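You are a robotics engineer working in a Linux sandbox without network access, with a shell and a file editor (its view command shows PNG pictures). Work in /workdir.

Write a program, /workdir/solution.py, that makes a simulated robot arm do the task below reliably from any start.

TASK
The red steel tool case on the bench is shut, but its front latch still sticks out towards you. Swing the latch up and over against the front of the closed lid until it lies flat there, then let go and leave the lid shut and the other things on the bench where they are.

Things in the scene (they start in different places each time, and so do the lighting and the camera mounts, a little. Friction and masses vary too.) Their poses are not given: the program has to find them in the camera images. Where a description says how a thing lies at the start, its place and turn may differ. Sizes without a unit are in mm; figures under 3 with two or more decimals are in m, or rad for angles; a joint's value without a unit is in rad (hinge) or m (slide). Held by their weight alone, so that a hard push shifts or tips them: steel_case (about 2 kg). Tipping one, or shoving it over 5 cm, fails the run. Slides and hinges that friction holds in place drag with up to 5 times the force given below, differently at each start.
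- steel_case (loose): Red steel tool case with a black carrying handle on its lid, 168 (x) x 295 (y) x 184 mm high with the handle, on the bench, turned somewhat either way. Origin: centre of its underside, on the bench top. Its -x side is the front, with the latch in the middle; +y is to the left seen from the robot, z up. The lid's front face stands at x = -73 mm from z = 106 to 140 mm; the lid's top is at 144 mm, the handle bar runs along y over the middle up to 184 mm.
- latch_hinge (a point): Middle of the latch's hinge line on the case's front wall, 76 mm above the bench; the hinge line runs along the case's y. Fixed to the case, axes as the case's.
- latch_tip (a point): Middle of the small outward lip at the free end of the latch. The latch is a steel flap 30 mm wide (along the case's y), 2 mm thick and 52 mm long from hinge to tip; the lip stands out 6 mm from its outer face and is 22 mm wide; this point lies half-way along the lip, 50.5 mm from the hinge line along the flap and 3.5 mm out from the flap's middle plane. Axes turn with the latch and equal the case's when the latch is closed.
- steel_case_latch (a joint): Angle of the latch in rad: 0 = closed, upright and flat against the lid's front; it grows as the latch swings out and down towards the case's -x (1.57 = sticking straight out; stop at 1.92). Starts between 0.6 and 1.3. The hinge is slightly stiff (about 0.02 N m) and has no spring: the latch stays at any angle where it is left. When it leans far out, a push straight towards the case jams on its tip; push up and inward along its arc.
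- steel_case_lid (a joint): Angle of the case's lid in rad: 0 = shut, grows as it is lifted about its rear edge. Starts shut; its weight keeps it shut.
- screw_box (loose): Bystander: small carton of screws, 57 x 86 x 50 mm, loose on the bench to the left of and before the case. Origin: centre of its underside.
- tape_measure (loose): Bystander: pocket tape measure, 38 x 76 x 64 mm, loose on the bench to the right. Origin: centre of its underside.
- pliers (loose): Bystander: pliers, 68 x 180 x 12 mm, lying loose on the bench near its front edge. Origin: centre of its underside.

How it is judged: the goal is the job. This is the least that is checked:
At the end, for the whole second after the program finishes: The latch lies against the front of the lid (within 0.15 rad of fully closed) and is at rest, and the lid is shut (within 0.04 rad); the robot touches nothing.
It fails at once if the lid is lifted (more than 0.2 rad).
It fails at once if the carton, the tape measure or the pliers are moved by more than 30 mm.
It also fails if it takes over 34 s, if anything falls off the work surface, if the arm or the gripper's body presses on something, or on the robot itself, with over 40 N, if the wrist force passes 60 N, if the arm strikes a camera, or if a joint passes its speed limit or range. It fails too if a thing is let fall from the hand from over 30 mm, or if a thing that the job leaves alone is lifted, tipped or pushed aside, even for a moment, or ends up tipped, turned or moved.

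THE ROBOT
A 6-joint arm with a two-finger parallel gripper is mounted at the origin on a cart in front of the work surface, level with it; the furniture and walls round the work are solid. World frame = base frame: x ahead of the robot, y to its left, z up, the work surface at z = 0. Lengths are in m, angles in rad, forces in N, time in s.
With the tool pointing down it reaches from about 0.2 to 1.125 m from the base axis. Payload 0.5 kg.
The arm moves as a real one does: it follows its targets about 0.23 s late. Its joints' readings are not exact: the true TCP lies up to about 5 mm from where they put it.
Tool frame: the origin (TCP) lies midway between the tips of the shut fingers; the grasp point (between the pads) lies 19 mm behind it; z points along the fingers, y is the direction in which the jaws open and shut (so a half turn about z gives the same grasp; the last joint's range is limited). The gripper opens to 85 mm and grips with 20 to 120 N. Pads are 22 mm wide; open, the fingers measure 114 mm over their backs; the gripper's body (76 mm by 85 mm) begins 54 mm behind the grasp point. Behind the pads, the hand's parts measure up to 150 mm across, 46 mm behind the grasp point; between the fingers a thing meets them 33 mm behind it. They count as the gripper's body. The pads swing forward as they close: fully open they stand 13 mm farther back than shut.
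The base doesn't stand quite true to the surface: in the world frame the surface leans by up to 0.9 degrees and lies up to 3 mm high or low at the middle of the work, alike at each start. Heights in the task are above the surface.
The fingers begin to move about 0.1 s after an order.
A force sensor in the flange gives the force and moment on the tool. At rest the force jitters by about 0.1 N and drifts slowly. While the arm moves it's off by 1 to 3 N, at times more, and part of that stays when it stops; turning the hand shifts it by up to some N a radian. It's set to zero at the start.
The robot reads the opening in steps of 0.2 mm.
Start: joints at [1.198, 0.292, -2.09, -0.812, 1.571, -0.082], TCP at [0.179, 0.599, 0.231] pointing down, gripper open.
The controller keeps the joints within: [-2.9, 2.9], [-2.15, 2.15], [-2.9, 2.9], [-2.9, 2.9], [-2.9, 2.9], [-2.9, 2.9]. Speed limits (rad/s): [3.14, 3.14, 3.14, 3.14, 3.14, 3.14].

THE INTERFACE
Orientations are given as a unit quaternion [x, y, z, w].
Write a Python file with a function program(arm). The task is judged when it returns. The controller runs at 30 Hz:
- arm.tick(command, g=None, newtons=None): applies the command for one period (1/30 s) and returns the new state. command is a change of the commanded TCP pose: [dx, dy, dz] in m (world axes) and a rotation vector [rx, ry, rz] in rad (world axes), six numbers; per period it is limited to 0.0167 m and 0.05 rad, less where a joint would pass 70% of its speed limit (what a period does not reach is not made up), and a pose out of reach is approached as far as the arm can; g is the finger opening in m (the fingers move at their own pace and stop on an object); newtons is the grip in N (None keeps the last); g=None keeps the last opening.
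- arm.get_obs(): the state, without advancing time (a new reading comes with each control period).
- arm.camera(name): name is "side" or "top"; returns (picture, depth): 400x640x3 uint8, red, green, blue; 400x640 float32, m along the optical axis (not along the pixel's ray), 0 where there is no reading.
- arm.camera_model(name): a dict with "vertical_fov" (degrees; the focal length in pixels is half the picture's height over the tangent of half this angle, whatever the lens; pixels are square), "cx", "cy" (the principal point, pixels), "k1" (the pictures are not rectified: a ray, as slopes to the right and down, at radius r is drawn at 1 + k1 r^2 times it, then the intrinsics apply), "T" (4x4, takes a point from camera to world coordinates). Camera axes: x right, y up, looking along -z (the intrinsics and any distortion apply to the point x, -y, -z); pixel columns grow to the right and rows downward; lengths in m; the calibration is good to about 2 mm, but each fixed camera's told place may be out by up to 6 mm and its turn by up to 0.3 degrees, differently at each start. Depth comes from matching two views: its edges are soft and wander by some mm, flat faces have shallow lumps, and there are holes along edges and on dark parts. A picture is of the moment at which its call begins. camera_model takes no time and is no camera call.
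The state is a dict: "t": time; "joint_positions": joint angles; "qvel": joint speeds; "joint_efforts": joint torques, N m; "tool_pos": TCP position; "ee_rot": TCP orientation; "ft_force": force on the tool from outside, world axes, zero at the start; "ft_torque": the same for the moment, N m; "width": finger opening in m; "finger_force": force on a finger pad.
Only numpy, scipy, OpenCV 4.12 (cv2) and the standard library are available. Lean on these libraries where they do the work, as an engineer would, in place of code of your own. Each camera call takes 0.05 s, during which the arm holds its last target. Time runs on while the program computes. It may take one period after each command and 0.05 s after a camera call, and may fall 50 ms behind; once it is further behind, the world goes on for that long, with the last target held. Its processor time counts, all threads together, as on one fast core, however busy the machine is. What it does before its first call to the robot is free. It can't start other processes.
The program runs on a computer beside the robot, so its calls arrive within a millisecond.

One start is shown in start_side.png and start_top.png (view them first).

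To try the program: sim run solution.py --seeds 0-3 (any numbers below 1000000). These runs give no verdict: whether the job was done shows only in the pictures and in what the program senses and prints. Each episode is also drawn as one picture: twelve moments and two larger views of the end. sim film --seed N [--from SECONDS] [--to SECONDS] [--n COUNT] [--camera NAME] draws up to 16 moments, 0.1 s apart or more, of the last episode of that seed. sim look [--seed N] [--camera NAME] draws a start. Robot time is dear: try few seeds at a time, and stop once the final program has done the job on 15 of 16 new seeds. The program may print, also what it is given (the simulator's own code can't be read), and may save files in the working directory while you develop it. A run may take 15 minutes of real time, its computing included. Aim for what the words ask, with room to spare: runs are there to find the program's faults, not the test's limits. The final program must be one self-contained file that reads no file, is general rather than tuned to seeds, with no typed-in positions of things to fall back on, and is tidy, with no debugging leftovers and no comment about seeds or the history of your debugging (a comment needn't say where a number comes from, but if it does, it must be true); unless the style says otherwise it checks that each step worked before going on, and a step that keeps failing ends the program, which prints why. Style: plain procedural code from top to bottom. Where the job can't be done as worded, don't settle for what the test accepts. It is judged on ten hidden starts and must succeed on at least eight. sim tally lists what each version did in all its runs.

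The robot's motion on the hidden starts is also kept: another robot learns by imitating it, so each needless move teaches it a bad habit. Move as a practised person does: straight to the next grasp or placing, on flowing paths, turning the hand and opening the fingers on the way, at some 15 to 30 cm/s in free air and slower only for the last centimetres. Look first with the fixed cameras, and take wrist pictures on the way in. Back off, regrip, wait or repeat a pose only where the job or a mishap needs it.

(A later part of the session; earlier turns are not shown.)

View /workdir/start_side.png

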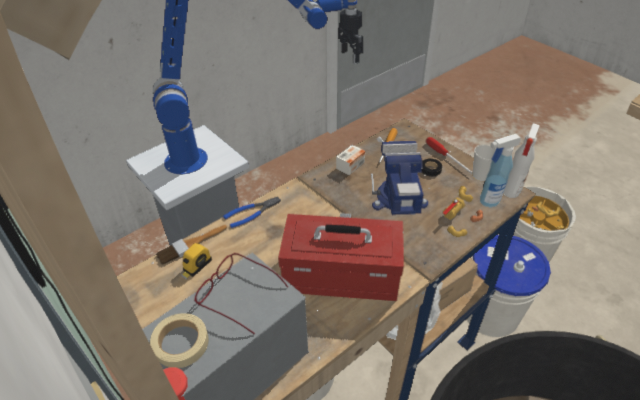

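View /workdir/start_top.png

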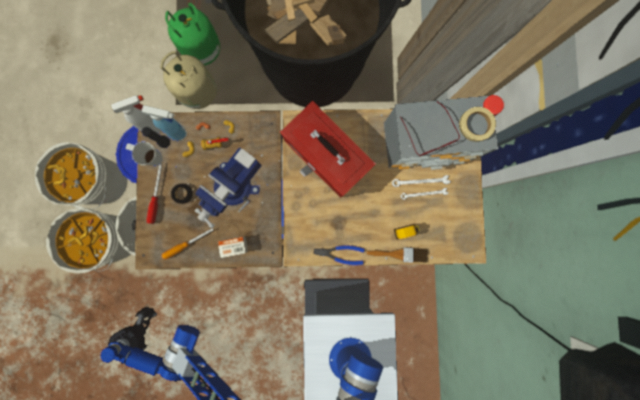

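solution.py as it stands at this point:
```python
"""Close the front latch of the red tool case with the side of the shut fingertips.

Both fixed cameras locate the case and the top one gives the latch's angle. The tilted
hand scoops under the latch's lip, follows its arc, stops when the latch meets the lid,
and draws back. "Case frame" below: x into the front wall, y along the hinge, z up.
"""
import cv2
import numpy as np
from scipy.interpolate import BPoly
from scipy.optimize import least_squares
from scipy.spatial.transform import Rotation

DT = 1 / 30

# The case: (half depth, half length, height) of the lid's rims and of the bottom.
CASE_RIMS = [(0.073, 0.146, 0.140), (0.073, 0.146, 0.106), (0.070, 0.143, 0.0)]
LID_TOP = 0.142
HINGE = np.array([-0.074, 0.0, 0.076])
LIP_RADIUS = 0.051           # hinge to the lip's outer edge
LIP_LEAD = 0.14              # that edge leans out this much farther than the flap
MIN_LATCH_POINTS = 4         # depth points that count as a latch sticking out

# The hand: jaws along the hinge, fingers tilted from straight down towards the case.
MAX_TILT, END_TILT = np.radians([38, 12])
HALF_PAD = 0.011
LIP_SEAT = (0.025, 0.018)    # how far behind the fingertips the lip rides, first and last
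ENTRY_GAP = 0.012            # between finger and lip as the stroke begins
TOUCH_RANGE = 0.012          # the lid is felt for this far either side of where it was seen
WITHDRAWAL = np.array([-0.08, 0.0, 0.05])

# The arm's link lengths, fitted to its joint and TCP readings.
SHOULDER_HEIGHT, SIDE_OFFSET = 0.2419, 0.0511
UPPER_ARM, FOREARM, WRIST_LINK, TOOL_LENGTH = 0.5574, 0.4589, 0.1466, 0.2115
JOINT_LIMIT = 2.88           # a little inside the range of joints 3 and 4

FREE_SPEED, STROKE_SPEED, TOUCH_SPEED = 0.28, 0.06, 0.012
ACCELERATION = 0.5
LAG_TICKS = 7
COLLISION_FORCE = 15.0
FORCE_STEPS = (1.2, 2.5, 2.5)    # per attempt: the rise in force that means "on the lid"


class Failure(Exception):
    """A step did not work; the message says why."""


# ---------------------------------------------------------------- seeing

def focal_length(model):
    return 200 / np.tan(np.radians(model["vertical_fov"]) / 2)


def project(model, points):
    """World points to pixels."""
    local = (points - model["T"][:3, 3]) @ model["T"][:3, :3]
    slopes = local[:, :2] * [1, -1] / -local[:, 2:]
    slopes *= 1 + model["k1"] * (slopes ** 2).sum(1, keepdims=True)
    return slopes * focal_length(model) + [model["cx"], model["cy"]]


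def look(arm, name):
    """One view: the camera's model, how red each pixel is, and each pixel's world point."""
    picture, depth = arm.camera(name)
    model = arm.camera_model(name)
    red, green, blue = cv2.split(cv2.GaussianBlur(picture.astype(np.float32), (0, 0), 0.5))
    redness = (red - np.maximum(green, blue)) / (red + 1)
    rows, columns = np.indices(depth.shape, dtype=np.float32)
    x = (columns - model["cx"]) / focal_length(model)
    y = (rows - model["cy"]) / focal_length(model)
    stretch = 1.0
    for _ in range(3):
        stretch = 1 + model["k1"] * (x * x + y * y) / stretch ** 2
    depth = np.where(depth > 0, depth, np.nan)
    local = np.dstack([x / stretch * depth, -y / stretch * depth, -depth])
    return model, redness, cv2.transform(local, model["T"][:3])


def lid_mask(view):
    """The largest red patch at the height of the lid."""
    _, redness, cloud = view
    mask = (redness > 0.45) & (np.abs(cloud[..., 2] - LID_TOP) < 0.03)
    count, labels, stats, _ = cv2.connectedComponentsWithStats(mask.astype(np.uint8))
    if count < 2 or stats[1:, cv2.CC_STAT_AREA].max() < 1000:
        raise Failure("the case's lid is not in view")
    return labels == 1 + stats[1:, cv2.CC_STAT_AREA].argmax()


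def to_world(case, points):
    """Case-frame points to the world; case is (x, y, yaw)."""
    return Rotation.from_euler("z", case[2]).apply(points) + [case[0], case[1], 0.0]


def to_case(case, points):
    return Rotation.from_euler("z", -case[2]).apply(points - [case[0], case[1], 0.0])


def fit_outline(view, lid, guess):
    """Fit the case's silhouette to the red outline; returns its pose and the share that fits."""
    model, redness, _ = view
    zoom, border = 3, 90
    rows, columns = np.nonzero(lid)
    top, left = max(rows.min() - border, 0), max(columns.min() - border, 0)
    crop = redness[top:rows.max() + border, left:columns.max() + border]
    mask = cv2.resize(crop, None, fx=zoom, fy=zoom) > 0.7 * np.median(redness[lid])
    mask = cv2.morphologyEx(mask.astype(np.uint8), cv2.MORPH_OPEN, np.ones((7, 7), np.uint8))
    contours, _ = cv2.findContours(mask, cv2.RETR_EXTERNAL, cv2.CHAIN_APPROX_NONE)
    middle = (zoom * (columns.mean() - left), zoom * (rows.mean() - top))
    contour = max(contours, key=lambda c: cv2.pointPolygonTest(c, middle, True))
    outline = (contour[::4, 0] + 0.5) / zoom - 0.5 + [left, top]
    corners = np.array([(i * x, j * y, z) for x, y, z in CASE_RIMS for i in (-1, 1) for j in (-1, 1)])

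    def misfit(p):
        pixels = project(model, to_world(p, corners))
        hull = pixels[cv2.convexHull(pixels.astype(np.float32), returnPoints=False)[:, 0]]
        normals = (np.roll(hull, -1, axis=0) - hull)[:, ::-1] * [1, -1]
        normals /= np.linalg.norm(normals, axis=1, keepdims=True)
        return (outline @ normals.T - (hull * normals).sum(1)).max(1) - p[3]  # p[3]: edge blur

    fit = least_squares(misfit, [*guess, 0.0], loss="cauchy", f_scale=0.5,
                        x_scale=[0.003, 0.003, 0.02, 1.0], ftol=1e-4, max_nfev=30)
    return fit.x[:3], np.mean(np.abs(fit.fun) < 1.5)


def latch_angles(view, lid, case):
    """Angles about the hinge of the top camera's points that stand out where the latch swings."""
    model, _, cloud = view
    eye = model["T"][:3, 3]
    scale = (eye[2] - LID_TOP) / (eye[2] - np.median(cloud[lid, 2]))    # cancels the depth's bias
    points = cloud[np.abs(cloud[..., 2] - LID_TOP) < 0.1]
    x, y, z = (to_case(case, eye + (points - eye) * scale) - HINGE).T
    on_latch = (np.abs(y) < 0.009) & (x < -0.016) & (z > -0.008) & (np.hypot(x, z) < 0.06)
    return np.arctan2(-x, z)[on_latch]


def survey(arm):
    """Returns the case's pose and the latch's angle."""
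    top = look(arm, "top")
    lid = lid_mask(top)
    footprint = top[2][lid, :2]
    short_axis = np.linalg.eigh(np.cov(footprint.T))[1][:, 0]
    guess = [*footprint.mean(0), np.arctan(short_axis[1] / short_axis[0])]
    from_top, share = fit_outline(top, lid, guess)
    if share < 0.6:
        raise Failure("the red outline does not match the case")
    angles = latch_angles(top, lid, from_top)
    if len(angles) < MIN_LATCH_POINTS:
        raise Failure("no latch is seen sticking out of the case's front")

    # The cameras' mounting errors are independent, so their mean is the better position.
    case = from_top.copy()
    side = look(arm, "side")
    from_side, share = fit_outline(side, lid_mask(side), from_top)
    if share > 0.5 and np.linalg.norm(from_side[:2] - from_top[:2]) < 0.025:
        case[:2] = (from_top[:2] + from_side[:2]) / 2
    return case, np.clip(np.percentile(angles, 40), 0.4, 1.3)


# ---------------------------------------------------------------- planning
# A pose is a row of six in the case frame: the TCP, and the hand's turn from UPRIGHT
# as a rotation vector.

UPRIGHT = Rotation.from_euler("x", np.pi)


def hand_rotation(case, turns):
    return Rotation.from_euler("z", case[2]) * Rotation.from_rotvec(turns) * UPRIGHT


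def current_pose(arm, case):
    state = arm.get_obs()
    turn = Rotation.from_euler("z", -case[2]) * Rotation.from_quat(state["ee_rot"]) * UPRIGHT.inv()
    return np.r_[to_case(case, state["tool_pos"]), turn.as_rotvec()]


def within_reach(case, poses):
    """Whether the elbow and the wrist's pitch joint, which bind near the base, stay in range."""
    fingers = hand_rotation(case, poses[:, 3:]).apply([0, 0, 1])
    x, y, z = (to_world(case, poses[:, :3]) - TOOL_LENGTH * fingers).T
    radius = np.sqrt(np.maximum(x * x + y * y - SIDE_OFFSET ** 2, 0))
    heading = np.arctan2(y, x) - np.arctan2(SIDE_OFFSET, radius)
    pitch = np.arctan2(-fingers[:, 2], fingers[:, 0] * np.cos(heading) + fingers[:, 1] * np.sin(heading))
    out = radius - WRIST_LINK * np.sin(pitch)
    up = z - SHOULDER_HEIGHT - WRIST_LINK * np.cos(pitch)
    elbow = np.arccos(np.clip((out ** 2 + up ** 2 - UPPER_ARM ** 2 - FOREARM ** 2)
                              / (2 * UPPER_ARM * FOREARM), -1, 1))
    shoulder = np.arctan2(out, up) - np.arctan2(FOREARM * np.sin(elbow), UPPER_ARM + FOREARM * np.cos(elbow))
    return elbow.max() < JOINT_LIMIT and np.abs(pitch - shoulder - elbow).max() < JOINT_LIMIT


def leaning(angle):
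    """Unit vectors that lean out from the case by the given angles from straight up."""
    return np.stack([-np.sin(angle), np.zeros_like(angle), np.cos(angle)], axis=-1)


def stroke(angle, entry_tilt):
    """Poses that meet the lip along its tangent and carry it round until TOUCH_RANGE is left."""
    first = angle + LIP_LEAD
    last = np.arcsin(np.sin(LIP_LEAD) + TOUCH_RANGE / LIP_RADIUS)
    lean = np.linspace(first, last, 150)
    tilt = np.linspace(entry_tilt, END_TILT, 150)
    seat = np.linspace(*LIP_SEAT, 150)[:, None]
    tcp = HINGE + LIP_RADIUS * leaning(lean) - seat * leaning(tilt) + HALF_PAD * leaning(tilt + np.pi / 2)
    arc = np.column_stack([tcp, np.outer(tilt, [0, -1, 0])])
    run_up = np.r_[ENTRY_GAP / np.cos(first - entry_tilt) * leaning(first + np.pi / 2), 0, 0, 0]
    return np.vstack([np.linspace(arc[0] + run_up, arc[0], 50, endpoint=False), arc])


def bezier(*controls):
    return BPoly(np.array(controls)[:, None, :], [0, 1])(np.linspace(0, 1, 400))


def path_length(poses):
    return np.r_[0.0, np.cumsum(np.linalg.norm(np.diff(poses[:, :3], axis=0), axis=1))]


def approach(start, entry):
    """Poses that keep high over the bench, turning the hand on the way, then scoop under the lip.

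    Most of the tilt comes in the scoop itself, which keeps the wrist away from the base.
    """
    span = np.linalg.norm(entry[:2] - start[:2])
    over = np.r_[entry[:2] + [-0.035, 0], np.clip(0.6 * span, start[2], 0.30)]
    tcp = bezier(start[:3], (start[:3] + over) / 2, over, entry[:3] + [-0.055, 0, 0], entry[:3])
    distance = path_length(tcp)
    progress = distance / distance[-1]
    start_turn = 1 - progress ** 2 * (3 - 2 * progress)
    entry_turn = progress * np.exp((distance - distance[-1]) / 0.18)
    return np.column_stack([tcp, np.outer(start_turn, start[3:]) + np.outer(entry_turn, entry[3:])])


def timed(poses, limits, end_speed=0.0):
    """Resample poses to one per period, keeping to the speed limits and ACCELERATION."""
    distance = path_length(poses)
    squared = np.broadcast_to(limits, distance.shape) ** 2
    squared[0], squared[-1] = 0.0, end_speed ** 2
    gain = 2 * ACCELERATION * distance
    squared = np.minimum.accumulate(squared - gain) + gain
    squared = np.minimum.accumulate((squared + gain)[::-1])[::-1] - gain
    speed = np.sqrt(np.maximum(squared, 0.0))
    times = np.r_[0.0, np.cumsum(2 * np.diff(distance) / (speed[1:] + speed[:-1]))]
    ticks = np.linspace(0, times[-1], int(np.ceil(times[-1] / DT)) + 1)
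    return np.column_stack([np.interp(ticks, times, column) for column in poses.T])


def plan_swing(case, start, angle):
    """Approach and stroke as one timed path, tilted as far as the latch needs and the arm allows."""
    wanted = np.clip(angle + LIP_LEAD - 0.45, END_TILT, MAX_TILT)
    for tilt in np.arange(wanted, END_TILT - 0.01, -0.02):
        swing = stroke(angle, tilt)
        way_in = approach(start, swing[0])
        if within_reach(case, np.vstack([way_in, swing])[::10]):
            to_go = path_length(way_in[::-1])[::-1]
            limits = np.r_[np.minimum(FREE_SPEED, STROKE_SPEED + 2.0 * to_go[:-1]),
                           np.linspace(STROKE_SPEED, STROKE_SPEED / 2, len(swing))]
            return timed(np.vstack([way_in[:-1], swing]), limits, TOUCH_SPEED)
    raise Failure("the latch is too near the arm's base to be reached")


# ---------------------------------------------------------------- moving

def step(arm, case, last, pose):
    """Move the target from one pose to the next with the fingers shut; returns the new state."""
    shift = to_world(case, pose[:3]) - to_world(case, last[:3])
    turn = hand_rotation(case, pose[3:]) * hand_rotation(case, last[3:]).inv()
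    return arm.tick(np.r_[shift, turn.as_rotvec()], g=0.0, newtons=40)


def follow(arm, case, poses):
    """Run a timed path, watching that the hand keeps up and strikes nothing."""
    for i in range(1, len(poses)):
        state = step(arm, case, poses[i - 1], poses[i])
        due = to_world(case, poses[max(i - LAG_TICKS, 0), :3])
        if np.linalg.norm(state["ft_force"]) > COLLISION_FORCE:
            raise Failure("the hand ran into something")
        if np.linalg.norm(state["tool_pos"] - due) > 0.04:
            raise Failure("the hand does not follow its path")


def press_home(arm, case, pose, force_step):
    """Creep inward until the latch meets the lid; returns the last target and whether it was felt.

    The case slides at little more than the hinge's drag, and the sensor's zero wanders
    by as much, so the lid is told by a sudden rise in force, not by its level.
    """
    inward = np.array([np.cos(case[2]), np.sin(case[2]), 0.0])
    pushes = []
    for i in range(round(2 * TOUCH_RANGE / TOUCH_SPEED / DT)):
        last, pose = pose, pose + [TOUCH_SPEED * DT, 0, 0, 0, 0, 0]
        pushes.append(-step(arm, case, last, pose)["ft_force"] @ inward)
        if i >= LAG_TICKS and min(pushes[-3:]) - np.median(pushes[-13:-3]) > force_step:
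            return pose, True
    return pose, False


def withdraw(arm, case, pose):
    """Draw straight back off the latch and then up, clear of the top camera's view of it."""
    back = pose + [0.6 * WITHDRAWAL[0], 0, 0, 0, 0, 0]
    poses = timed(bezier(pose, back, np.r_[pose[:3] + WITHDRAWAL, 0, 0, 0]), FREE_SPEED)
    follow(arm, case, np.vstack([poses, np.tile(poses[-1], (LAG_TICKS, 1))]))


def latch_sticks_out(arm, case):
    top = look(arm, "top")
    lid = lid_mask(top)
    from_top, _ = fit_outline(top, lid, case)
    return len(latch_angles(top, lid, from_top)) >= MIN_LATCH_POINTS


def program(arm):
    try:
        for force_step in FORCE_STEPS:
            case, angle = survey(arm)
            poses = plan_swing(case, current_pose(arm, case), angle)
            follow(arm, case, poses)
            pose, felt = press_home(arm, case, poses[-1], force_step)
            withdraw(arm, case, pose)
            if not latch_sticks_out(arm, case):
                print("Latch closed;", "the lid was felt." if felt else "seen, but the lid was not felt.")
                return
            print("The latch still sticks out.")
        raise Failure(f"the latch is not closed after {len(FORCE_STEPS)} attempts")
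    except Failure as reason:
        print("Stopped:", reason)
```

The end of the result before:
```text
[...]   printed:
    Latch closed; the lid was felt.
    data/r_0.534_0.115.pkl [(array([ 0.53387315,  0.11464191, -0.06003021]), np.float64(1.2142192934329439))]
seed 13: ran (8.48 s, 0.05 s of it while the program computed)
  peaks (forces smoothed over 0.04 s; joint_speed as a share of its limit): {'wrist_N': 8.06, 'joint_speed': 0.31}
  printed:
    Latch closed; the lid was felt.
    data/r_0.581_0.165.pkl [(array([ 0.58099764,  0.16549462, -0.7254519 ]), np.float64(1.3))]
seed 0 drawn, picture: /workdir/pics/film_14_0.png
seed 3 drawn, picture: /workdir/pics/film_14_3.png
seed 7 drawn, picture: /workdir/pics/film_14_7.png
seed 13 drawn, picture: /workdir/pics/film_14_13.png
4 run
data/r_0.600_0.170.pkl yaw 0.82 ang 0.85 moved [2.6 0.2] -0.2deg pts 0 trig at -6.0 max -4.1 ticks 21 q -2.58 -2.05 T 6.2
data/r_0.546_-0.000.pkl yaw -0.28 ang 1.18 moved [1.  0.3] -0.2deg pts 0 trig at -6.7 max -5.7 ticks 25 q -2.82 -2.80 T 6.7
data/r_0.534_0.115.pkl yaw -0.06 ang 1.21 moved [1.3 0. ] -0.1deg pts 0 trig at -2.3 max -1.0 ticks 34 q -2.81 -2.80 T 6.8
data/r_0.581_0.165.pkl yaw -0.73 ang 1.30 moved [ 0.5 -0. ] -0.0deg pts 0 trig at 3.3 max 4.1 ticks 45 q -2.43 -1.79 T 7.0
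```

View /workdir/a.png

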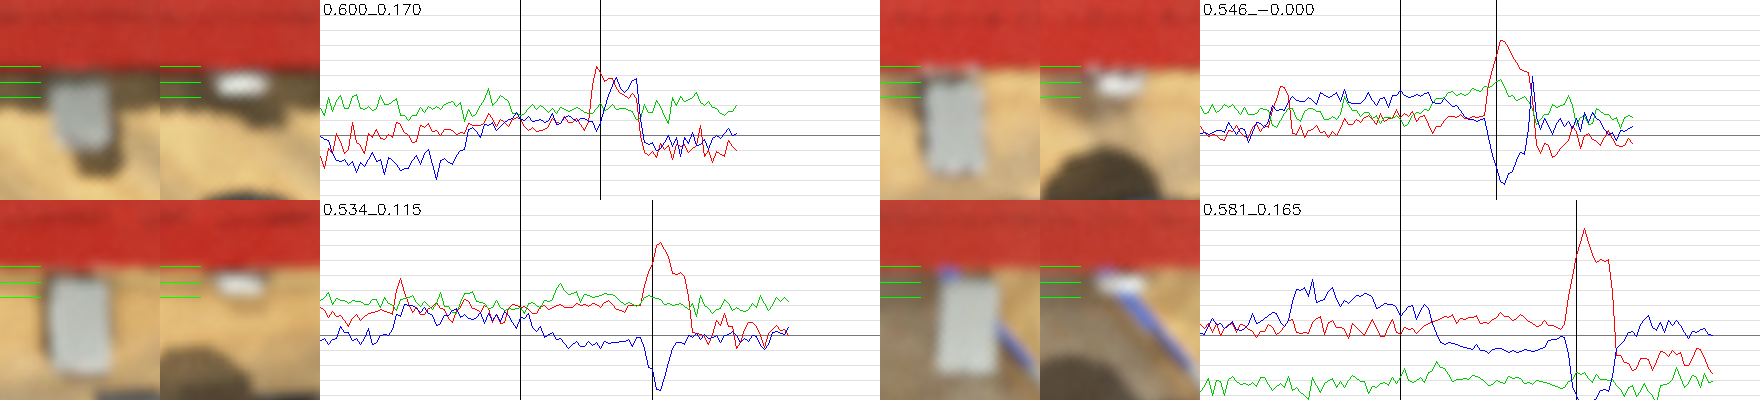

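```bash
cd /workdir; python3 - <<'E'
s=open('solution.py').read()
s=s.replace("HINGE = np.array([-0.074,","HINGE = np.array([-0.077,").replace("(x < -0.016)","(x < -0.013)")
s=s.replace('''    from_side, share = fit_outline(side, lid_mask(side), from_top)
    if share''','''    try:
        from_side, share = fit_outline(side, lid_mask(side), from_top)
    except Failure:    # the lid is hidden from the side, so the top view must do
        from_side, share = from_top, 0.0
    if share''')
open('solution.py','w').write(s)
E
mkdir -p data/old; mv data/r_* data/old
cat solution.py dev.py > t.py; sim run t.py --seeds 1,2,8,9,15,17
cat solution.py dev.py > t2.py; cat >> t2.py <<'E'
_ph=press_home;_n=[0]
def press_home(arm,case,pose,fs):
    _n[0]+=1
    if _n[0]==1: return pose,True
    return _ph(arm,case,pose,fs)
E
sim run t2.py --seeds 5,6; python3 an.py $(ls -tr data/r_*)
```

View /workdir/a.png

```text
seed 1: ran (7.97 s)
  peaks (forces smoothed over 0.04 s; joint_speed as a share of its limit): {'wrist_N': 5.35, 'joint_speed': 0.4}
  printed:
    Latch closed; the lid was felt.
    data/r_0.545_0.177.pkl [(array([0.54469327, 0.17689583, 0.95151122]), np.float64(0.9180430054218274))]
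seed 2: ran (7.7 s)
  peaks (forces smoothed over 0.04 s; joint_speed as a share of its limit): {'wrist_N': 5.56, 'joint_speed': 0.29}
  printed:
    Latch closed; the lid was felt.
    data/r_0.647_0.058.pkl [(array([ 0.64716461,  0.05775195, -0.71092572]), np.float64(0.7876548752811053))]
seed 8: ran (8.03 s)
  peaks (forces smoothed over 0.04 s; joint_speed as a share of its limit): {'wrist_N': 4.81, 'joint_speed': 0.38}
  printed:
    Latch closed; the lid was felt.
    data/r_0.689_0.038.pkl [(array([ 0.688902  ,  0.03801078, -0.16394705]), np.float64(0.7461947456989436))]
seed 9: ran (8.47 s)
  peaks (forces smoothed over 0.04 s; joint_speed as a share of its limit): {'wrist_N': 4.39, 'joint_speed': 0.64}
  printed:
    Latch closed; the lid was felt.
    data/r_0.612_0.053.pkl [(array([ 0.61236564,  0.05306801, -0.11553619]), np.float64(1.2235402846096013))]
seed 15: ran (8.1 s)
  peaks (forces smoothed over 0.04 s; joint_speed as a share of its limit): {'wrist_N': 5.09, 'joint_speed': 0.5}
  printed:
    Latch closed; the lid was felt.
    data/r_0.670_0.118.pkl [(array([0.66960226, 0.11789983, 0.01340892]), np.float64(0.915912000784737))]
seed 17: ran (8.47 s)
  peaks (forces smoothed over 0.04 s; joint_speed as a share of its limit): {'wrist_N': 8.87, 'joint_speed': 0.58}
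  printed:
    Latch closed; the lid was felt.
    data/r_0.540_0.042.pkl [(array([0.53993963, 0.0415201 , 0.44129976]), np.float64(0.8413892329459742))]
seed 1 drawn, picture: /workdir/pics/film_20_1.png
seed 2 drawn, picture: /workdir/pics/film_20_2.png
seed 8 drawn, picture: /workdir/pics/film_20_8.png
seed 9 drawn, picture: /workdir/pics/film_20_9.png
seed 15 drawn, picture: /workdir/pics/film_20_15.png
seed 17 drawn, picture: /workdir/pics/film_20_17.png
6 run
seed 5: ran (10.88 s)
  peaks (forces smoothed over 0.04 s; joint_speed as a share of its limit): {'wrist_N': 6.12, 'joint_speed': 0.62}
  printed:
    The latch still sticks out.
    Latch closed; the lid was felt.
    data/r_0.544_0.122.pkl [(array([0.54374079, 0.12202226, 0.08529521]), np.float64(0.779614187640231)), (array([0.54372506, 0.12197643, 0.08576096]), np.float64(0.5575782051970136))]
seed 6: ran (13.05 s)
  peaks (forces smoothed over 0.04 s; joint_speed as a share of its limit): {'wrist_N': 5.65, 'joint_speed': 0.62}
  printed:
    The latch still sticks out.
    Latch closed; seen, but the lid was not felt.
    data/r_0.691_0.083.pkl [(array([0.69104228, 0.08283036, 0.16376558]), np.float64(1.1641766678736962)), (array([0.69095825, 0.08275136, 0.16382144]), np.float64(1.0676418594874741))]
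seed 5 drawn, picture: /workdir/pics/film_22_5.png
seed 6 drawn, picture: /workdir/pics/film_22_6.png
2 run
data/r_0.545_0.177.pkl yaw 0.95 ang 0.92 moved [5.1 0.1] -0.2deg pts 0 trig at -4.3 max -2.6 ticks 31 q -2.67 -2.14 T 6.6
data/r_0.647_0.058.pkl yaw -0.71 ang 0.79 moved [1.4 0.2] -0.2deg pts 0 trig at -5.2 max -3.8 ticks 32 q -2.41 -1.76 T 6.3
data/r_0.689_0.038.pkl yaw -0.16 ang 0.75 moved [1.4 0.1] 0.0deg pts 0 trig at -2.8 max -1.5 ticks 36 q -2.49 -2.02 T 6.6
data/r_0.612_0.053.pkl yaw -0.12 ang 1.22 moved [1.8 0.2] -0.2deg pts 0 trig at -3.7 max -2.2 ticks 34 q -2.69 -2.73 T 7.1
data/r_0.540_0.042.pkl yaw 0.44 ang 0.84 moved [ 1.  -0.1] -0.3deg pts 0 trig at 0.6 max 1.6 ticks 44 q -2.82 -2.51 T 7.1
data/r_0.670_0.118.pkl yaw 0.01 ang 0.92 moved [2.  0.1] -0.2deg pts 0 trig at -2.1 max -0.5 ticks 38 q -2.55 -2.38 T 6.7
data/r_0.544_0.122.pkl yaw 0.09 ang 0.78 moved [2.  0.1] -0.1deg pts 0 trig at 0.3 max 2.1 ticks 42 q -2.80 -2.53 T 9.5
data/r_0.691_0.083.pkl yaw 0.16 ang 1.16 moved [17.7  0.5] -0.4deg pts 0 trig at 8.5 max 10.0 ticks 60 q -2.54 -2.49 T 11.7
```

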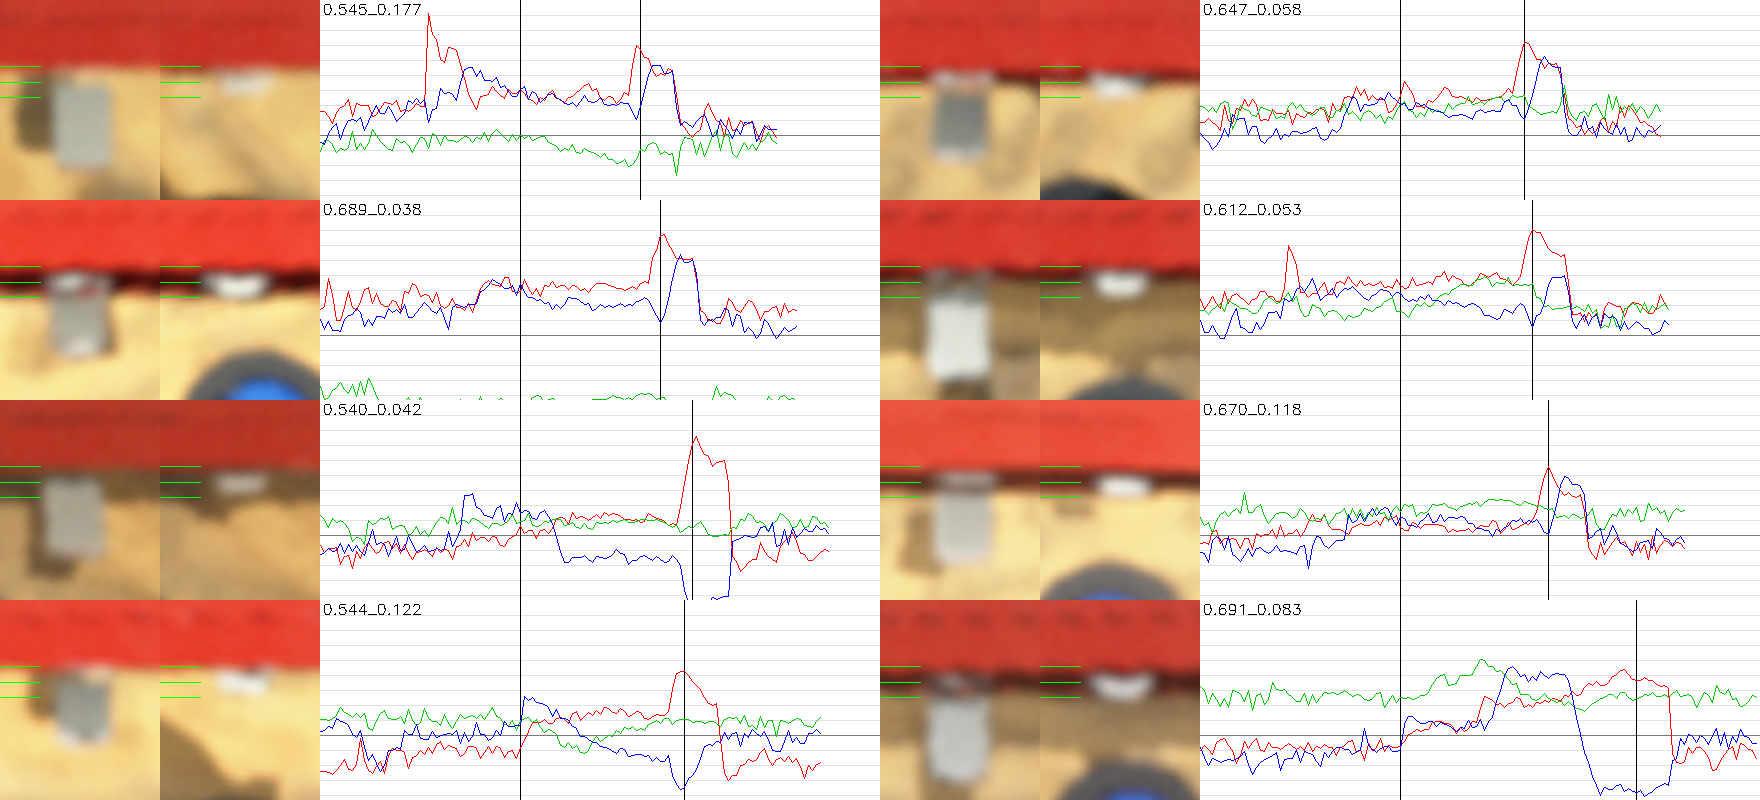

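```bash
cd /workdir; cat > sp.py <<'E'
import sys,pickle
from solution import *
np.set_printoptions(linewidth=250,suppress=True,precision=1)
for fn in sys.argv[1:]:
    seen,log,pics=pickle.load(open(fn,'rb'));case,ang=seen[0];print(fn,ang)
    k=[l[0] for l in log].index('press_home');R=Rotation.from_euler('z',-case[2])
    lip=HINGE+LIP_RADIUS*leaning(np.array(ang+LIP_LEAD));pp=None
    for l in log[k-44:k-12]:
        o=l[2];p=to_case(case,o['tool_pos']);M=(R*Rotation.from_quat(o['ee_rot'])).as_matrix();d=(lip-p)@M
        v=p-pp if pp is not None else p*0;pp=p
        print('  gap %5.1f seat %5.1f lat %4.1f tilt %4.1f dir %4.0f spd %3.0f'%(d[0]*1e3-11,-d[2]*1e3,d[1]*1e3,np.degrees(np.arcsin(M[0,2])),np.degrees(np.arctan2(v[2],v[0])),np.linalg.norm(v)*30e3),R.apply(o['ft_force']))
E
python3 sp.py data/r_0.545_0.177.pkl data/r_0.612_0.053.pkl data/old/r_0.546*
```

```text
data/r_0.545_0.177.pkl 0.9180430054218274
  gap   0.7 seat -30.1 lat 11.0 tilt 22.3 dir  180 spd   0 [-1.9  1.  -0.5]
  gap   2.8 seat -25.2 lat  8.6 tilt 23.3 dir  -93 spd 184 [-2.4  0.9 -0.9]
  gap   4.6 seat -20.5 lat  6.6 tilt 24.2 dir  -90 spd 173 [-1.2 -0.2 -1. ]
  gap   6.3 seat -16.0 lat  4.9 tilt 25.1 dir  -88 spd 162 [-2.1  0.9 -0.9]
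  gap   7.7 seat -11.7 lat  3.4 tilt 25.9 dir  -85 spd 151 [-1.9  0.6 -1.2]
  gap   9.0 seat  -7.7 lat  2.1 tilt 26.8 dir  -82 spd 141 [-1.9  1.  -0.3]
  gap  10.1 seat  -3.9 lat  1.1 tilt 27.6 dir  -78 spd 132 [-1.9  0.5 -0.9]
  gap  10.9 seat  -0.3 lat  0.2 tilt 28.4 dir  -75 spd 123 [-1.2 -0.4 -1.5]
  gap  11.6 seat   3.1 lat -0.2 tilt 29.1 dir  -72 spd 114 [-1.3  0.  -2. ]
  gap  12.2 seat   6.3 lat -0.4 tilt 29.8 dir  -69 spd 105 [-1.8  0.5 -1.4]
  gap  12.7 seat   9.3 lat -0.2 tilt 30.5 dir  -66 spd  97 [-2.2  0.7 -1.4]
  gap  12.9 seat  11.9 lat  0.1 tilt 31.2 dir  -62 spd  89 [-2.1  0.9 -1.9]
  gap  13.0 seat  14.4 lat  0.6 tilt 31.8 dir  -57 spd  82 [-2.   1.  -1.5]
  gap  12.8 seat  16.6 lat  1.0 tilt 32.4 dir  -48 spd  75 [-2.3  0.3 -0.9]
  gap  12.3 seat  18.5 lat  1.1 tilt 32.9 dir  -41 spd  67 [-1.6  0.5 -1.2]
  gap  11.8 seat  20.0 lat  1.0 tilt 33.3 dir  -36 spd  54 [-1.7  0.4 -1.4]
  gap  11.2 seat  21.0 lat  0.7 tilt 33.7 dir  -22 spd  42 [-1.5  0.7 -2.3]
  gap  10.4 seat  21.6 lat  0.3 tilt 34.0 dir   -4 spd  37 [-1.8  1.2 -2.1]
  gap   9.4 seat  21.9 lat -0.3 tilt 34.3 dir   12 spd  38 [-2.1  0.6 -2.4]
  gap   8.1 seat  22.1 lat -0.7 tilt 34.5 dir   22 spd  43 [-1.9  0.1 -2.1]
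  gap   7.0 seat  22.6 lat -0.9 tilt 34.6 dir   13 spd  39 [-1.9  0.2 -2.4]
  gap   6.2 seat  23.0 lat -0.9 tilt 34.6 dir    5 spd  27 [-8.1  0.9 -0.9]
  gap   5.5 seat  23.6 lat -0.7 tilt 34.5 dir   -6 spd  26 [-6.7 -0.1 -1.7]
  gap   5.0 seat  24.2 lat -0.5 tilt 34.1 dir  -15 spd  22 [-6.4  0.1 -1.8]
  gap   4.1 seat  24.4 lat -0.3 tilt 33.5 dir   27 spd  21 [-5.   0.7 -3.1]
  gap   2.9 seat  24.3 lat -0.1 tilt 32.9 dir   52 spd  30 [-4.8  0.  -2.8]
  gap   1.5 seat  23.8 lat -0.1 tilt 32.1 dir   64 spd  36 [-5.8  0.4 -2.8]
  gap   0.1 seat  23.1 lat  0.0 tilt 31.3 dir   68 spd  42 [-5.8  0.4 -2.7]
  gap  -1.5 seat  22.3 lat  0.0 tilt 30.5 dir   69 spd  46 [-5.6  0.5 -2.3]
  gap  -3.1 seat  21.5 lat  0.0 tilt 29.6 dir   68 spd  48 [-4.7  0.3 -3.5]
  gap  -4.7 seat  20.6 lat  0.1 tilt 28.6 dir   67 spd  48 [-3.8  0.1 -4.4]
  gap  -6.3 seat  19.7 lat  0.1 tilt 27.7 dir   66 spd  48 [-2.8  0.2 -4.5]
data/r_0.612_0.053.pkl 1.2235402846096013
  gap  10.9 seat  20.1 lat  0.6 tilt 35.3 dir  180 spd   0 [-2.9 -1.6  0.2]
  gap  10.4 seat  22.2 lat  0.5 tilt 36.0 dir  -36 spd  73 [-2.1 -2.3 -0.5]
  gap   9.8 seat  23.9 lat  0.3 tilt 36.5 dir  -32 spd  60 [-2.6 -2.1 -1.3]
  gap   9.2 seat  25.0 lat  0.2 tilt 36.9 dir  -19 spd  46 [-2.8 -2.  -1.8]
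  gap   8.3 seat  25.7 lat  0.1 tilt 37.2 dir   -1 spd  38 [-2.5 -1.7 -0.5]
  gap   7.3 seat  26.0 lat  0.1 tilt 37.5 dir   17 spd  35 [-2.3 -1.7 -0.4]
  gap   6.4 seat  26.1 lat  0.2 tilt 37.7 dir   27 spd  32 [-2.  -1.7 -0.1]
  gap   5.9 seat  26.4 lat  0.2 tilt 37.8 dir    3 spd  17 [-2.4 -1.4 -0.2]
  gap   5.6 seat  26.6 lat  0.2 tilt 37.8 dir    9 spd  12 [-2.5 -1.5 -0.8]
  gap   5.0 seat  26.5 lat  0.2 tilt 37.9 dir   51 spd  21 [-2.9 -1.8 -0.4]
  gap   4.5 seat  26.4 lat  0.2 tilt 37.8 dir   52 spd  13 [-2.9 -2.3 -0.8]
  gap   3.8 seat  26.3 lat  0.2 tilt 37.5 dir   53 spd  17 [-2.6 -2.5 -1.5]
  gap   2.7 seat  26.0 lat  0.1 tilt 37.1 dir   60 spd  32 [-2.6 -2.3 -1.5]
  gap   1.2 seat  25.5 lat  0.1 tilt 36.7 dir   62 spd  43 [-2.2 -2.1 -1.6]
  gap  -0.4 seat  24.8 lat  0.3 tilt 36.2 dir   65 spd  48 [-2.2 -2.2 -1.1]
  gap  -2.1 seat  24.0 lat  0.4 tilt 35.6 dir   68 spd  49 [-3.1 -2.5 -2.4]
  gap  -3.4 seat  23.3 lat  0.4 tilt 34.9 dir   75 spd  41 [-5.9 -2.8 -2.2]
  gap  -4.7 seat  22.2 lat  0.5 tilt 34.2 dir   81 spd  46 [-5.4 -2.2 -2.3]
  gap  -6.2 seat  21.1 lat  0.5 tilt 33.5 dir   81 spd  50 [-4.6 -2.5 -3. ]
  gap  -7.5 seat  19.9 lat  0.4 tilt 32.8 dir   81 spd  49 [-2.8 -1.6 -3.3]
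  gap  -8.7 seat  18.6 lat  0.4 tilt 32.0 dir   88 spd  48 [-2.8 -1.3 -2.9]
  gap  -9.6 seat  17.2 lat  0.4 tilt 31.2 dir   96 spd  47 [-2.5 -1.3 -3.3]
  gap -10.3 seat  15.8 lat  0.4 tilt 30.4 dir  102 spd  46 [-2.7 -2.  -3.8]
  gap -10.9 seat  14.3 lat  0.2 tilt 29.5 dir  108 spd  46 [-2.7 -1.8 -3.1]
  gap -11.6 seat  13.0 lat  0.2 tilt 28.7 dir   98 spd  42 [-3.2 -1.8 -2.3]
  gap -12.4 seat  11.8 lat  0.1 tilt 27.9 dir   88 spd  41 [-3.5 -1.2 -2.6]
  gap -13.4 seat  10.7 lat  0.1 tilt 27.1 dir   81 spd  41 [-2.7 -1.6 -2.8]
  gap -14.4 seat   9.6 lat  0.0 tilt 26.4 dir   76 spd  41 [-2.7 -1.7 -3.1]
  gap -15.5 seat   8.6 lat  0.0 tilt 25.6 dir   73 spd  41 [-3.5 -1.6 -2.5]
  gap -16.5 seat   7.5 lat  0.0 tilt 24.9 dir   72 spd  40 [-3.6 -1.3 -2.8]
  gap -17.5 seat   6.5 lat -0.0 tilt 24.2 dir   70 spd  40 [-3.4 -1.  -3.1]
  gap -18.5 seat   5.5 lat -0.0 tilt 23.5 dir   69 spd  39 [-3.9 -1.3 -3. ]
data/old/r_0.546_-0.000.pkl 1.1759226024217952
  gap  10.0 seat  16.5 lat  3.4 tilt 30.0 dir  180 spd   0 [ 0.4 -2.1 -0.2]
  gap   9.3 seat  18.8 lat  3.2 tilt 30.6 dir  -40 spd  80 [-0.3 -1.8 -0.8]
  gap   8.5 seat  20.8 lat  3.0 tilt 31.1 dir  -35 spd  72 [-0.3 -2.  -0.5]
  gap   7.8 seat  22.3 lat  2.8 tilt 31.5 dir  -29 spd  59 [-0.6 -1.7 -0.1]
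  gap   6.9 seat  23.4 lat  2.7 tilt 31.9 dir  -17 spd  46 [-0.2 -1.4 -0.4]
  gap   5.9 seat  24.0 lat  2.6 tilt 32.2 dir    0 spd  40 [ 0.1 -1.8 -0.4]
  gap   4.8 seat  24.3 lat  2.6 tilt 32.4 dir   15 spd  36 [ 0.2 -1.4  0.5]
  gap   4.3 seat  24.7 lat  2.5 tilt 32.5 dir   -5 spd  22 [-0.5 -1.3 -0.2]
  gap   3.7 seat  24.9 lat  2.5 tilt 32.6 dir   13 spd  21 [-0.7 -1.4 -0.8]
  gap   2.8 seat  24.7 lat  2.5 tilt 32.7 dir   42 spd  27 [-0.2 -1.8 -0.8]
  gap   2.1 seat  24.6 lat  2.5 tilt 32.7 dir   45 spd  21 [-0.6 -1.7 -0.5]
  gap   1.4 seat  24.3 lat  2.4 tilt 32.6 dir   56 spd  23 [-0.5 -1.6 -0.9]
  gap   0.6 seat  23.9 lat  2.3 tilt 32.3 dir   68 spd  24 [-1.7 -0.6 -2. ]
  gap  -0.3 seat  23.3 lat  2.3 tilt 32.0 dir   73 spd  32 [-2.4 -0.5 -1.6]
  gap  -1.5 seat  22.4 lat  2.4 tilt 31.6 dir   74 spd  41 [-3.3 -1.  -1.7]
  gap  -2.7 seat  21.5 lat  2.4 tilt 31.2 dir   75 spd  45 [-3.2 -1.5 -1.6]
  gap  -4.0 seat  20.4 lat  2.4 tilt 30.7 dir   76 spd  48 [-2.5 -1.8 -2.2]
  gap  -5.3 seat  19.3 lat  2.3 tilt 30.1 dir   79 spd  48 [-0.1 -1.8 -2.6]
  gap  -6.4 seat  18.0 lat  2.3 tilt 29.5 dir   86 spd  49 [-0.  -1.1 -2.3]
  gap  -7.5 seat  16.6 lat  2.2 tilt 28.9 dir   88 spd  50 [-0.6 -0.9 -2.3]
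  gap  -8.6 seat  15.2 lat  2.2 tilt 28.2 dir   84 spd  50 [ 0.2 -1.6 -2.3]
  gap  -9.7 seat  14.0 lat  2.2 tilt 27.6 dir   81 spd  48 [-0.3 -1.8 -2.5]
  gap -10.8 seat  12.7 lat  2.1 tilt 26.9 dir   79 spd  48 [-0.3 -1.8 -2.3]
  gap -12.0 seat  11.5 lat  2.1 tilt 26.3 dir   78 spd  47 [-0.6 -1.6 -2. ]
  gap -13.1 seat  10.3 lat  2.1 tilt 25.7 dir   76 spd  46 [-0.2 -1.6 -2.8]
  gap -14.2 seat   9.1 lat  2.1 tilt 25.0 dir   75 spd  45 [-0.2 -1.  -2.6]
  gap -15.2 seat   8.0 lat  2.0 tilt 24.4 dir   74 spd  44 [ 0.1 -1.  -2.5]
  gap -16.3 seat   6.8 lat  2.0 tilt 23.7 dir   72 spd  43 [-0.3 -1.2 -2.6]
  gap -17.3 seat   5.7 lat  2.0 tilt 23.1 dir   71 spd  42 [ 0.1 -1.  -2.9]
  gap -18.3 seat   4.7 lat  2.0 tilt 22.5 dir   69 spd  42 [-0.4 -1.3 -2.2]
  gap -19.3 seat   3.6 lat  2.0 tilt 21.9 dir   68 spd  41 [-1.1 -2.6 -3. ]
  gap -20.3 seat   2.6 lat  1.9 tilt 21.3 dir   67 spd  40 [-0.7 -2.  -2.1]
```

```bash
cd /workdir; python3 - <<'E'
s=open('solution.py').read()
def rep(a,b):
    global s
    assert a in s,a
    s=s.replace(a,b)
rep("ENTRY_GAP = 0.012","ENTRY_GAP = 0.015")
rep("np.percentile(angles, 40)","np.median(angles)")
rep("FREE_SPEED, STROKE_SPEED, TOUCH_SPEED = 0.28, 0.06, 0.012","FREE_SPEED, STROKE_SPEED, TURN_SPEED, TOUCH_SPEED = 0.28, 0.07, 0.035, 0.012")
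rep('''            limits = np.r_[np.minimum(FREE_SPEED, STROKE_SPEED + 2.0 * to_go[:-1]),
                           np.linspace(STROKE_SPEED, STROKE_SPEED / 2, len(swing))]''','''            hump = np.sin(np.linspace(0, np.pi, len(swing)))
            limits = np.r_[np.minimum(FREE_SPEED, TURN_SPEED + 3.0 * to_go[:-1]),
                           TURN_SPEED + (STROKE_SPEED - TURN_SPEED) * hump]''')
rep('''FORCE_STEPS = (1.2, 2.5, 2.5)    # per attempt: the rise in force that means "on the lid"''','''FORCE_STEP = 1.2             # the rise in force that means the latch has met the lid
ATTEMPTS = 3''')
rep("def press_home(arm, case, pose, force_step):","def press_home(arm, case, pose, feel_from):")
rep('''so the lid is told by a sudden rise in force, not by its level.
''','''so the lid is told by a sudden rise in force, not by its level.
    Rises count only once the target's x has passed feel_from.
''')
rep("        if i >= LAG_TICKS and min(pushes[-3:]) - np.median(pushes[-13:-3]) > force_step:\n","        feeling = i >= LAG_TICKS and pose[0] > feel_from\n        if feeling and min(pushes[-3:]) - np.median(pushes[-13:-3]) > FORCE_STEP:\n")
rep("    try:\n        for force_step in FORCE_STEPS:","    feel_from = -np.inf\n    try:\n        for _ in range(ATTEMPTS):")
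rep("poses[-1], force_step)","poses[-1], feel_from)")
rep('''            print("The latch still sticks out.")
''','''            print("The latch still sticks out.")
            feel_from = pose[0] + 0.007    # meeting the latch where it was left is not the lid
''')
rep("{len(FORCE_STEPS)}","{ATTEMPTS}")
rep("The tilted\nhand scoops under the latch's lip, follows its arc, stops when the latch meets the lid,\nand draws back.","The tilted\nhand scoops under the latch's lip, rolls upright as it follows the lip's arc, stops when\nthe latch meets the lid, and draws back. The top camera then confirms the result.\n").__class__
rep('\n "Case frame"','\n"Case frame"')
open('solution.py','w').write(s)
E
python3 off.py | cut -c1-230 | sed -n '1,6p;13,20p'
mv data/r_* data/old; cat solution.py dev.py > t.py; sim run t.py --seeds 1,7,12,16
cat solution.py dev.py > t2.py; cat >> t2.py <<'E'
_ph=press_home;_n=[0]
def press_home(arm,case,pose,fs):
    _n[0]+=1
    if _n[0]==1: return pose,True
    return _ph(arm,case,pose,fs)
E
sim run t2.py --seeds 5,6;  python3 an.py $(ls -tr data/r_*)
```

View /workdir/a.png

```text
[0.5 0.  0. ] 1.3 -0.12 T4.7 tilt 27 zmin 42 [(0.0, 19, 26, -0.01), (0.0, 10, 22, -0.01), (0.0, 22, 40, -0.01), (0.0, 27, 30, -0.01), (0.0, 12, 23, -0.01), (0.0, 9, 15, -0.01), (0.0, 28, 40, -0.01), (0.0, 16, 29, -0.01), (0.0, 15,
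[0.5 0.  0. ] 1.3 0 T5.0 tilt 27 zmin 32 [(0.0, 19, 26, -0.01), (0.0, 10, 22, -0.01), (0.0, 22, 44, -0.01), (0.0, 27, 30, -0.01), (0.0, 12, 24, -0.01), (0.0, 9, 15, -0.01), (0.0, 28, 42, -0.01), (0.0, 16, 29, -0.01), (0.0, 15, 38,
[0.5 0.  0. ] 1.3 0.12 T5.0 tilt 27 zmin 32 [(0.0, 19, 26, -0.01), (0.0, 10, 22, -0.01), (0.0, 22, 44, -0.01), (0.0, 27, 30, -0.01), (0.0, 12, 24, -0.01), (0.0, 9, 15, -0.01), (0.0, 28, 42, -0.01), (0.0, 16, 29, -0.01), (0.0, 15, 
[0.7 0.1 0. ] 1.3 -0.12 T4.5 tilt 38 zmin 47 [(0.0, 19, 26, -0.01), (0.0, 13, 22, -0.01), (0.0, 22, 38, -0.01), (0.0, 27, 30, -0.01), (0.0, 12, 23, -0.01), (0.0, 9, 15, -0.01), (0.0, 28, 38, -0.01), (0.0, 18, 29, -0.01), (0.0, 15,
[0.7 0.1 0. ] 1.3 0 T4.6 tilt 38 zmin 38 [(0.0, 19, 26, -0.01), (0.0, 12, 22, -0.01), (0.0, 22, 39, -0.01), (0.0, 27, 30, -0.01), (0.0, 12, 24, -0.01), (0.0, 9, 15, -0.01), (0.0, 28, 38, -0.01), (0.0, 17, 29, -0.01), (0.0, 15, 35,
[0.7 0.1 0. ] 1.3 0.12 T4.6 tilt 38 zmin 38 [(0.0, 19, 26, -0.01), (0.0, 12, 22, -0.01), (0.0, 22, 39, -0.01), (0.0, 27, 30, -0.01), (0.0, 12, 24, -0.01), (0.0, 9, 15, -0.01), (0.0, 28, 38, -0.01), (0.0, 17, 29, -0.01), (0.0, 15, 
vise h 0.16468028817447666
0.525 -0.02 [(40, 152, 37), (40, 171, 35), (40, 132, 19), (39, 81, 37), (34, 20, 37)]
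0.525 0.08 [(40, 72, 37), (40, 108, 37), (39, 176, 26), (40, 120, 34), (39, 45, 37)]
0.525 0.18 [(40, 25, 37), (40, 27, 37), (39, 82, 34), (39, 161, 32), (39, 131, 37)]
0.55 -0.02 [(40, 156, 37), (39, 163, 37), (40, 115, 29), (39, 58, 37), (35, 7, 37)]
0.55 0.08 [(39, 82, 37), (39, 113, 37), (39, 177, 31), (40, 104, 37), (39, 34, 37)]
0.55 0.18 [(40, 35, 37), (40, 37, 37), (40, 83, 37), (39, 162, 36), (39, 126, 37)]
0.6 -0.02 [(40, 159, 37), (40, 147, 37), (40, 80, 37), (40, 17, 37), (37, -13, 37)]
seed 1: ran (7.67 s)
  peaks (forces smoothed over 0.04 s; joint_speed as a share of its limit): {'wrist_N': 5.38, 'joint_speed': 0.45}
  printed:
    Latch closed; the lid was felt.
    data/r_0.545_0.177.pkl [(array([0.54469327, 0.17689583, 0.95151122]), np.float64(0.9454210493774561))]
seed 7: ran (8.3 s)
  peaks (forces smoothed over 0.04 s; joint_speed as a share of its limit): {'wrist_N': 5.74, 'joint_speed': 0.69}
  printed:
    Latch closed; the lid was felt.
    data/r_0.534_0.115.pkl [(array([ 0.53387315,  0.11464191, -0.06003021]), np.float64(1.1994611743407049))]
seed 12: ran (7.5 s)
  peaks (forces smoothed over 0.04 s; joint_speed as a share of its limit): {'wrist_N': 3.75, 'joint_speed': 0.67}
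  printed:
    Latch closed; the lid was felt.
    data/r_0.571_0.022.pkl [(array([ 0.5707434 ,  0.02198525, -0.36353045]), np.float64(1.2173138291844192))]
seed 16: ran (7.95 s, 0.05 s of it while the program computed)
  peaks (forces smoothed over 0.04 s; joint_speed as a share of its limit): {'wrist_N': 2.88, 'joint_speed': 0.68}
  printed:
    Latch closed; the lid was felt.
    data/r_0.553_0.065.pkl [(array([0.55291717, 0.06454428, 0.27388491]), np.float64(1.2736973056266885))]
seed 1 drawn, picture: /workdir/pics/film_26_1.png
seed 7 drawn, picture: /workdir/pics/film_26_7.png
seed 12 drawn, picture: /workdir/pics/film_26_12.png
seed 16 drawn, picture: /workdir/pics/film_26_16.png
4 run
seed 5: ran (10.98 s)
  peaks (forces smoothed over 0.04 s; joint_speed as a share of its limit): {'wrist_N': 6.15, 'joint_speed': 0.67}
  printed:
    The latch still sticks out.
    Latch closed; the lid was felt.
    data/r_0.544_0.122.pkl [(array([0.54374079, 0.12202226, 0.08529521]), np.float64(0.7999256281880079)), (array([0.54370213, 0.12196441, 0.08551085]), np.float64(0.6538730872990324))]
seed 6: ran (7.27 s)
  peaks (forces smoothed over 0.04 s; joint_speed as a share of its limit): {'wrist_N': 3.01, 'joint_speed': 0.56}
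  printed:
    Latch closed; the lid was felt.
    data/r_0.691_0.083.pkl [(array([0.69104228, 0.08283036, 0.16376558]), np.float64(1.1855074213664696))]
seed 5 drawn, picture: /workdir/pics/film_28_5.png
seed 6 drawn, picture: /workdir/pics/film_28_6.png
2 run
data/r_0.571_0.022.pkl yaw -0.36 ang 1.22 moved [-0.  0.] 0.0deg pts 3 trig at -14.6 max -12.1 ticks 13 q -2.74 -2.75 T 6.1
data/r_0.545_0.177.pkl yaw 0.95 ang 0.95 moved [ 2.3 -0.1] 0.0deg pts 0 trig at -7.1 max -5.2 ticks 25 q -2.67 -2.19 T 6.3
data/r_0.553_0.065.pkl yaw 0.27 ang 1.27 moved [0. 0.] -0.0deg pts 0 trig at -11.6 max -9.3 ticks 16 q -2.82 -2.79 T 6.5
data/r_0.534_0.115.pkl yaw -0.06 ang 1.20 moved [1.7 0.1] -0.2deg pts 0 trig at -3.3 max -1.7 ticks 42 q -2.82 -2.77 T 6.9
data/r_0.691_0.083.pkl yaw 0.16 ang 1.19 moved [-0.2  0.1] 0.0deg pts 2 trig at -95.1 max -95.1 ticks 1 q -2.54 -2.51 T 5.9
data/r_0.544_0.122.pkl yaw 0.09 ang 0.80 moved [ 1.9 -0. ] -0.0deg pts 0 trig at 0.1 max 1.8 ticks 42 q -2.80 -2.58 T 9.6
```

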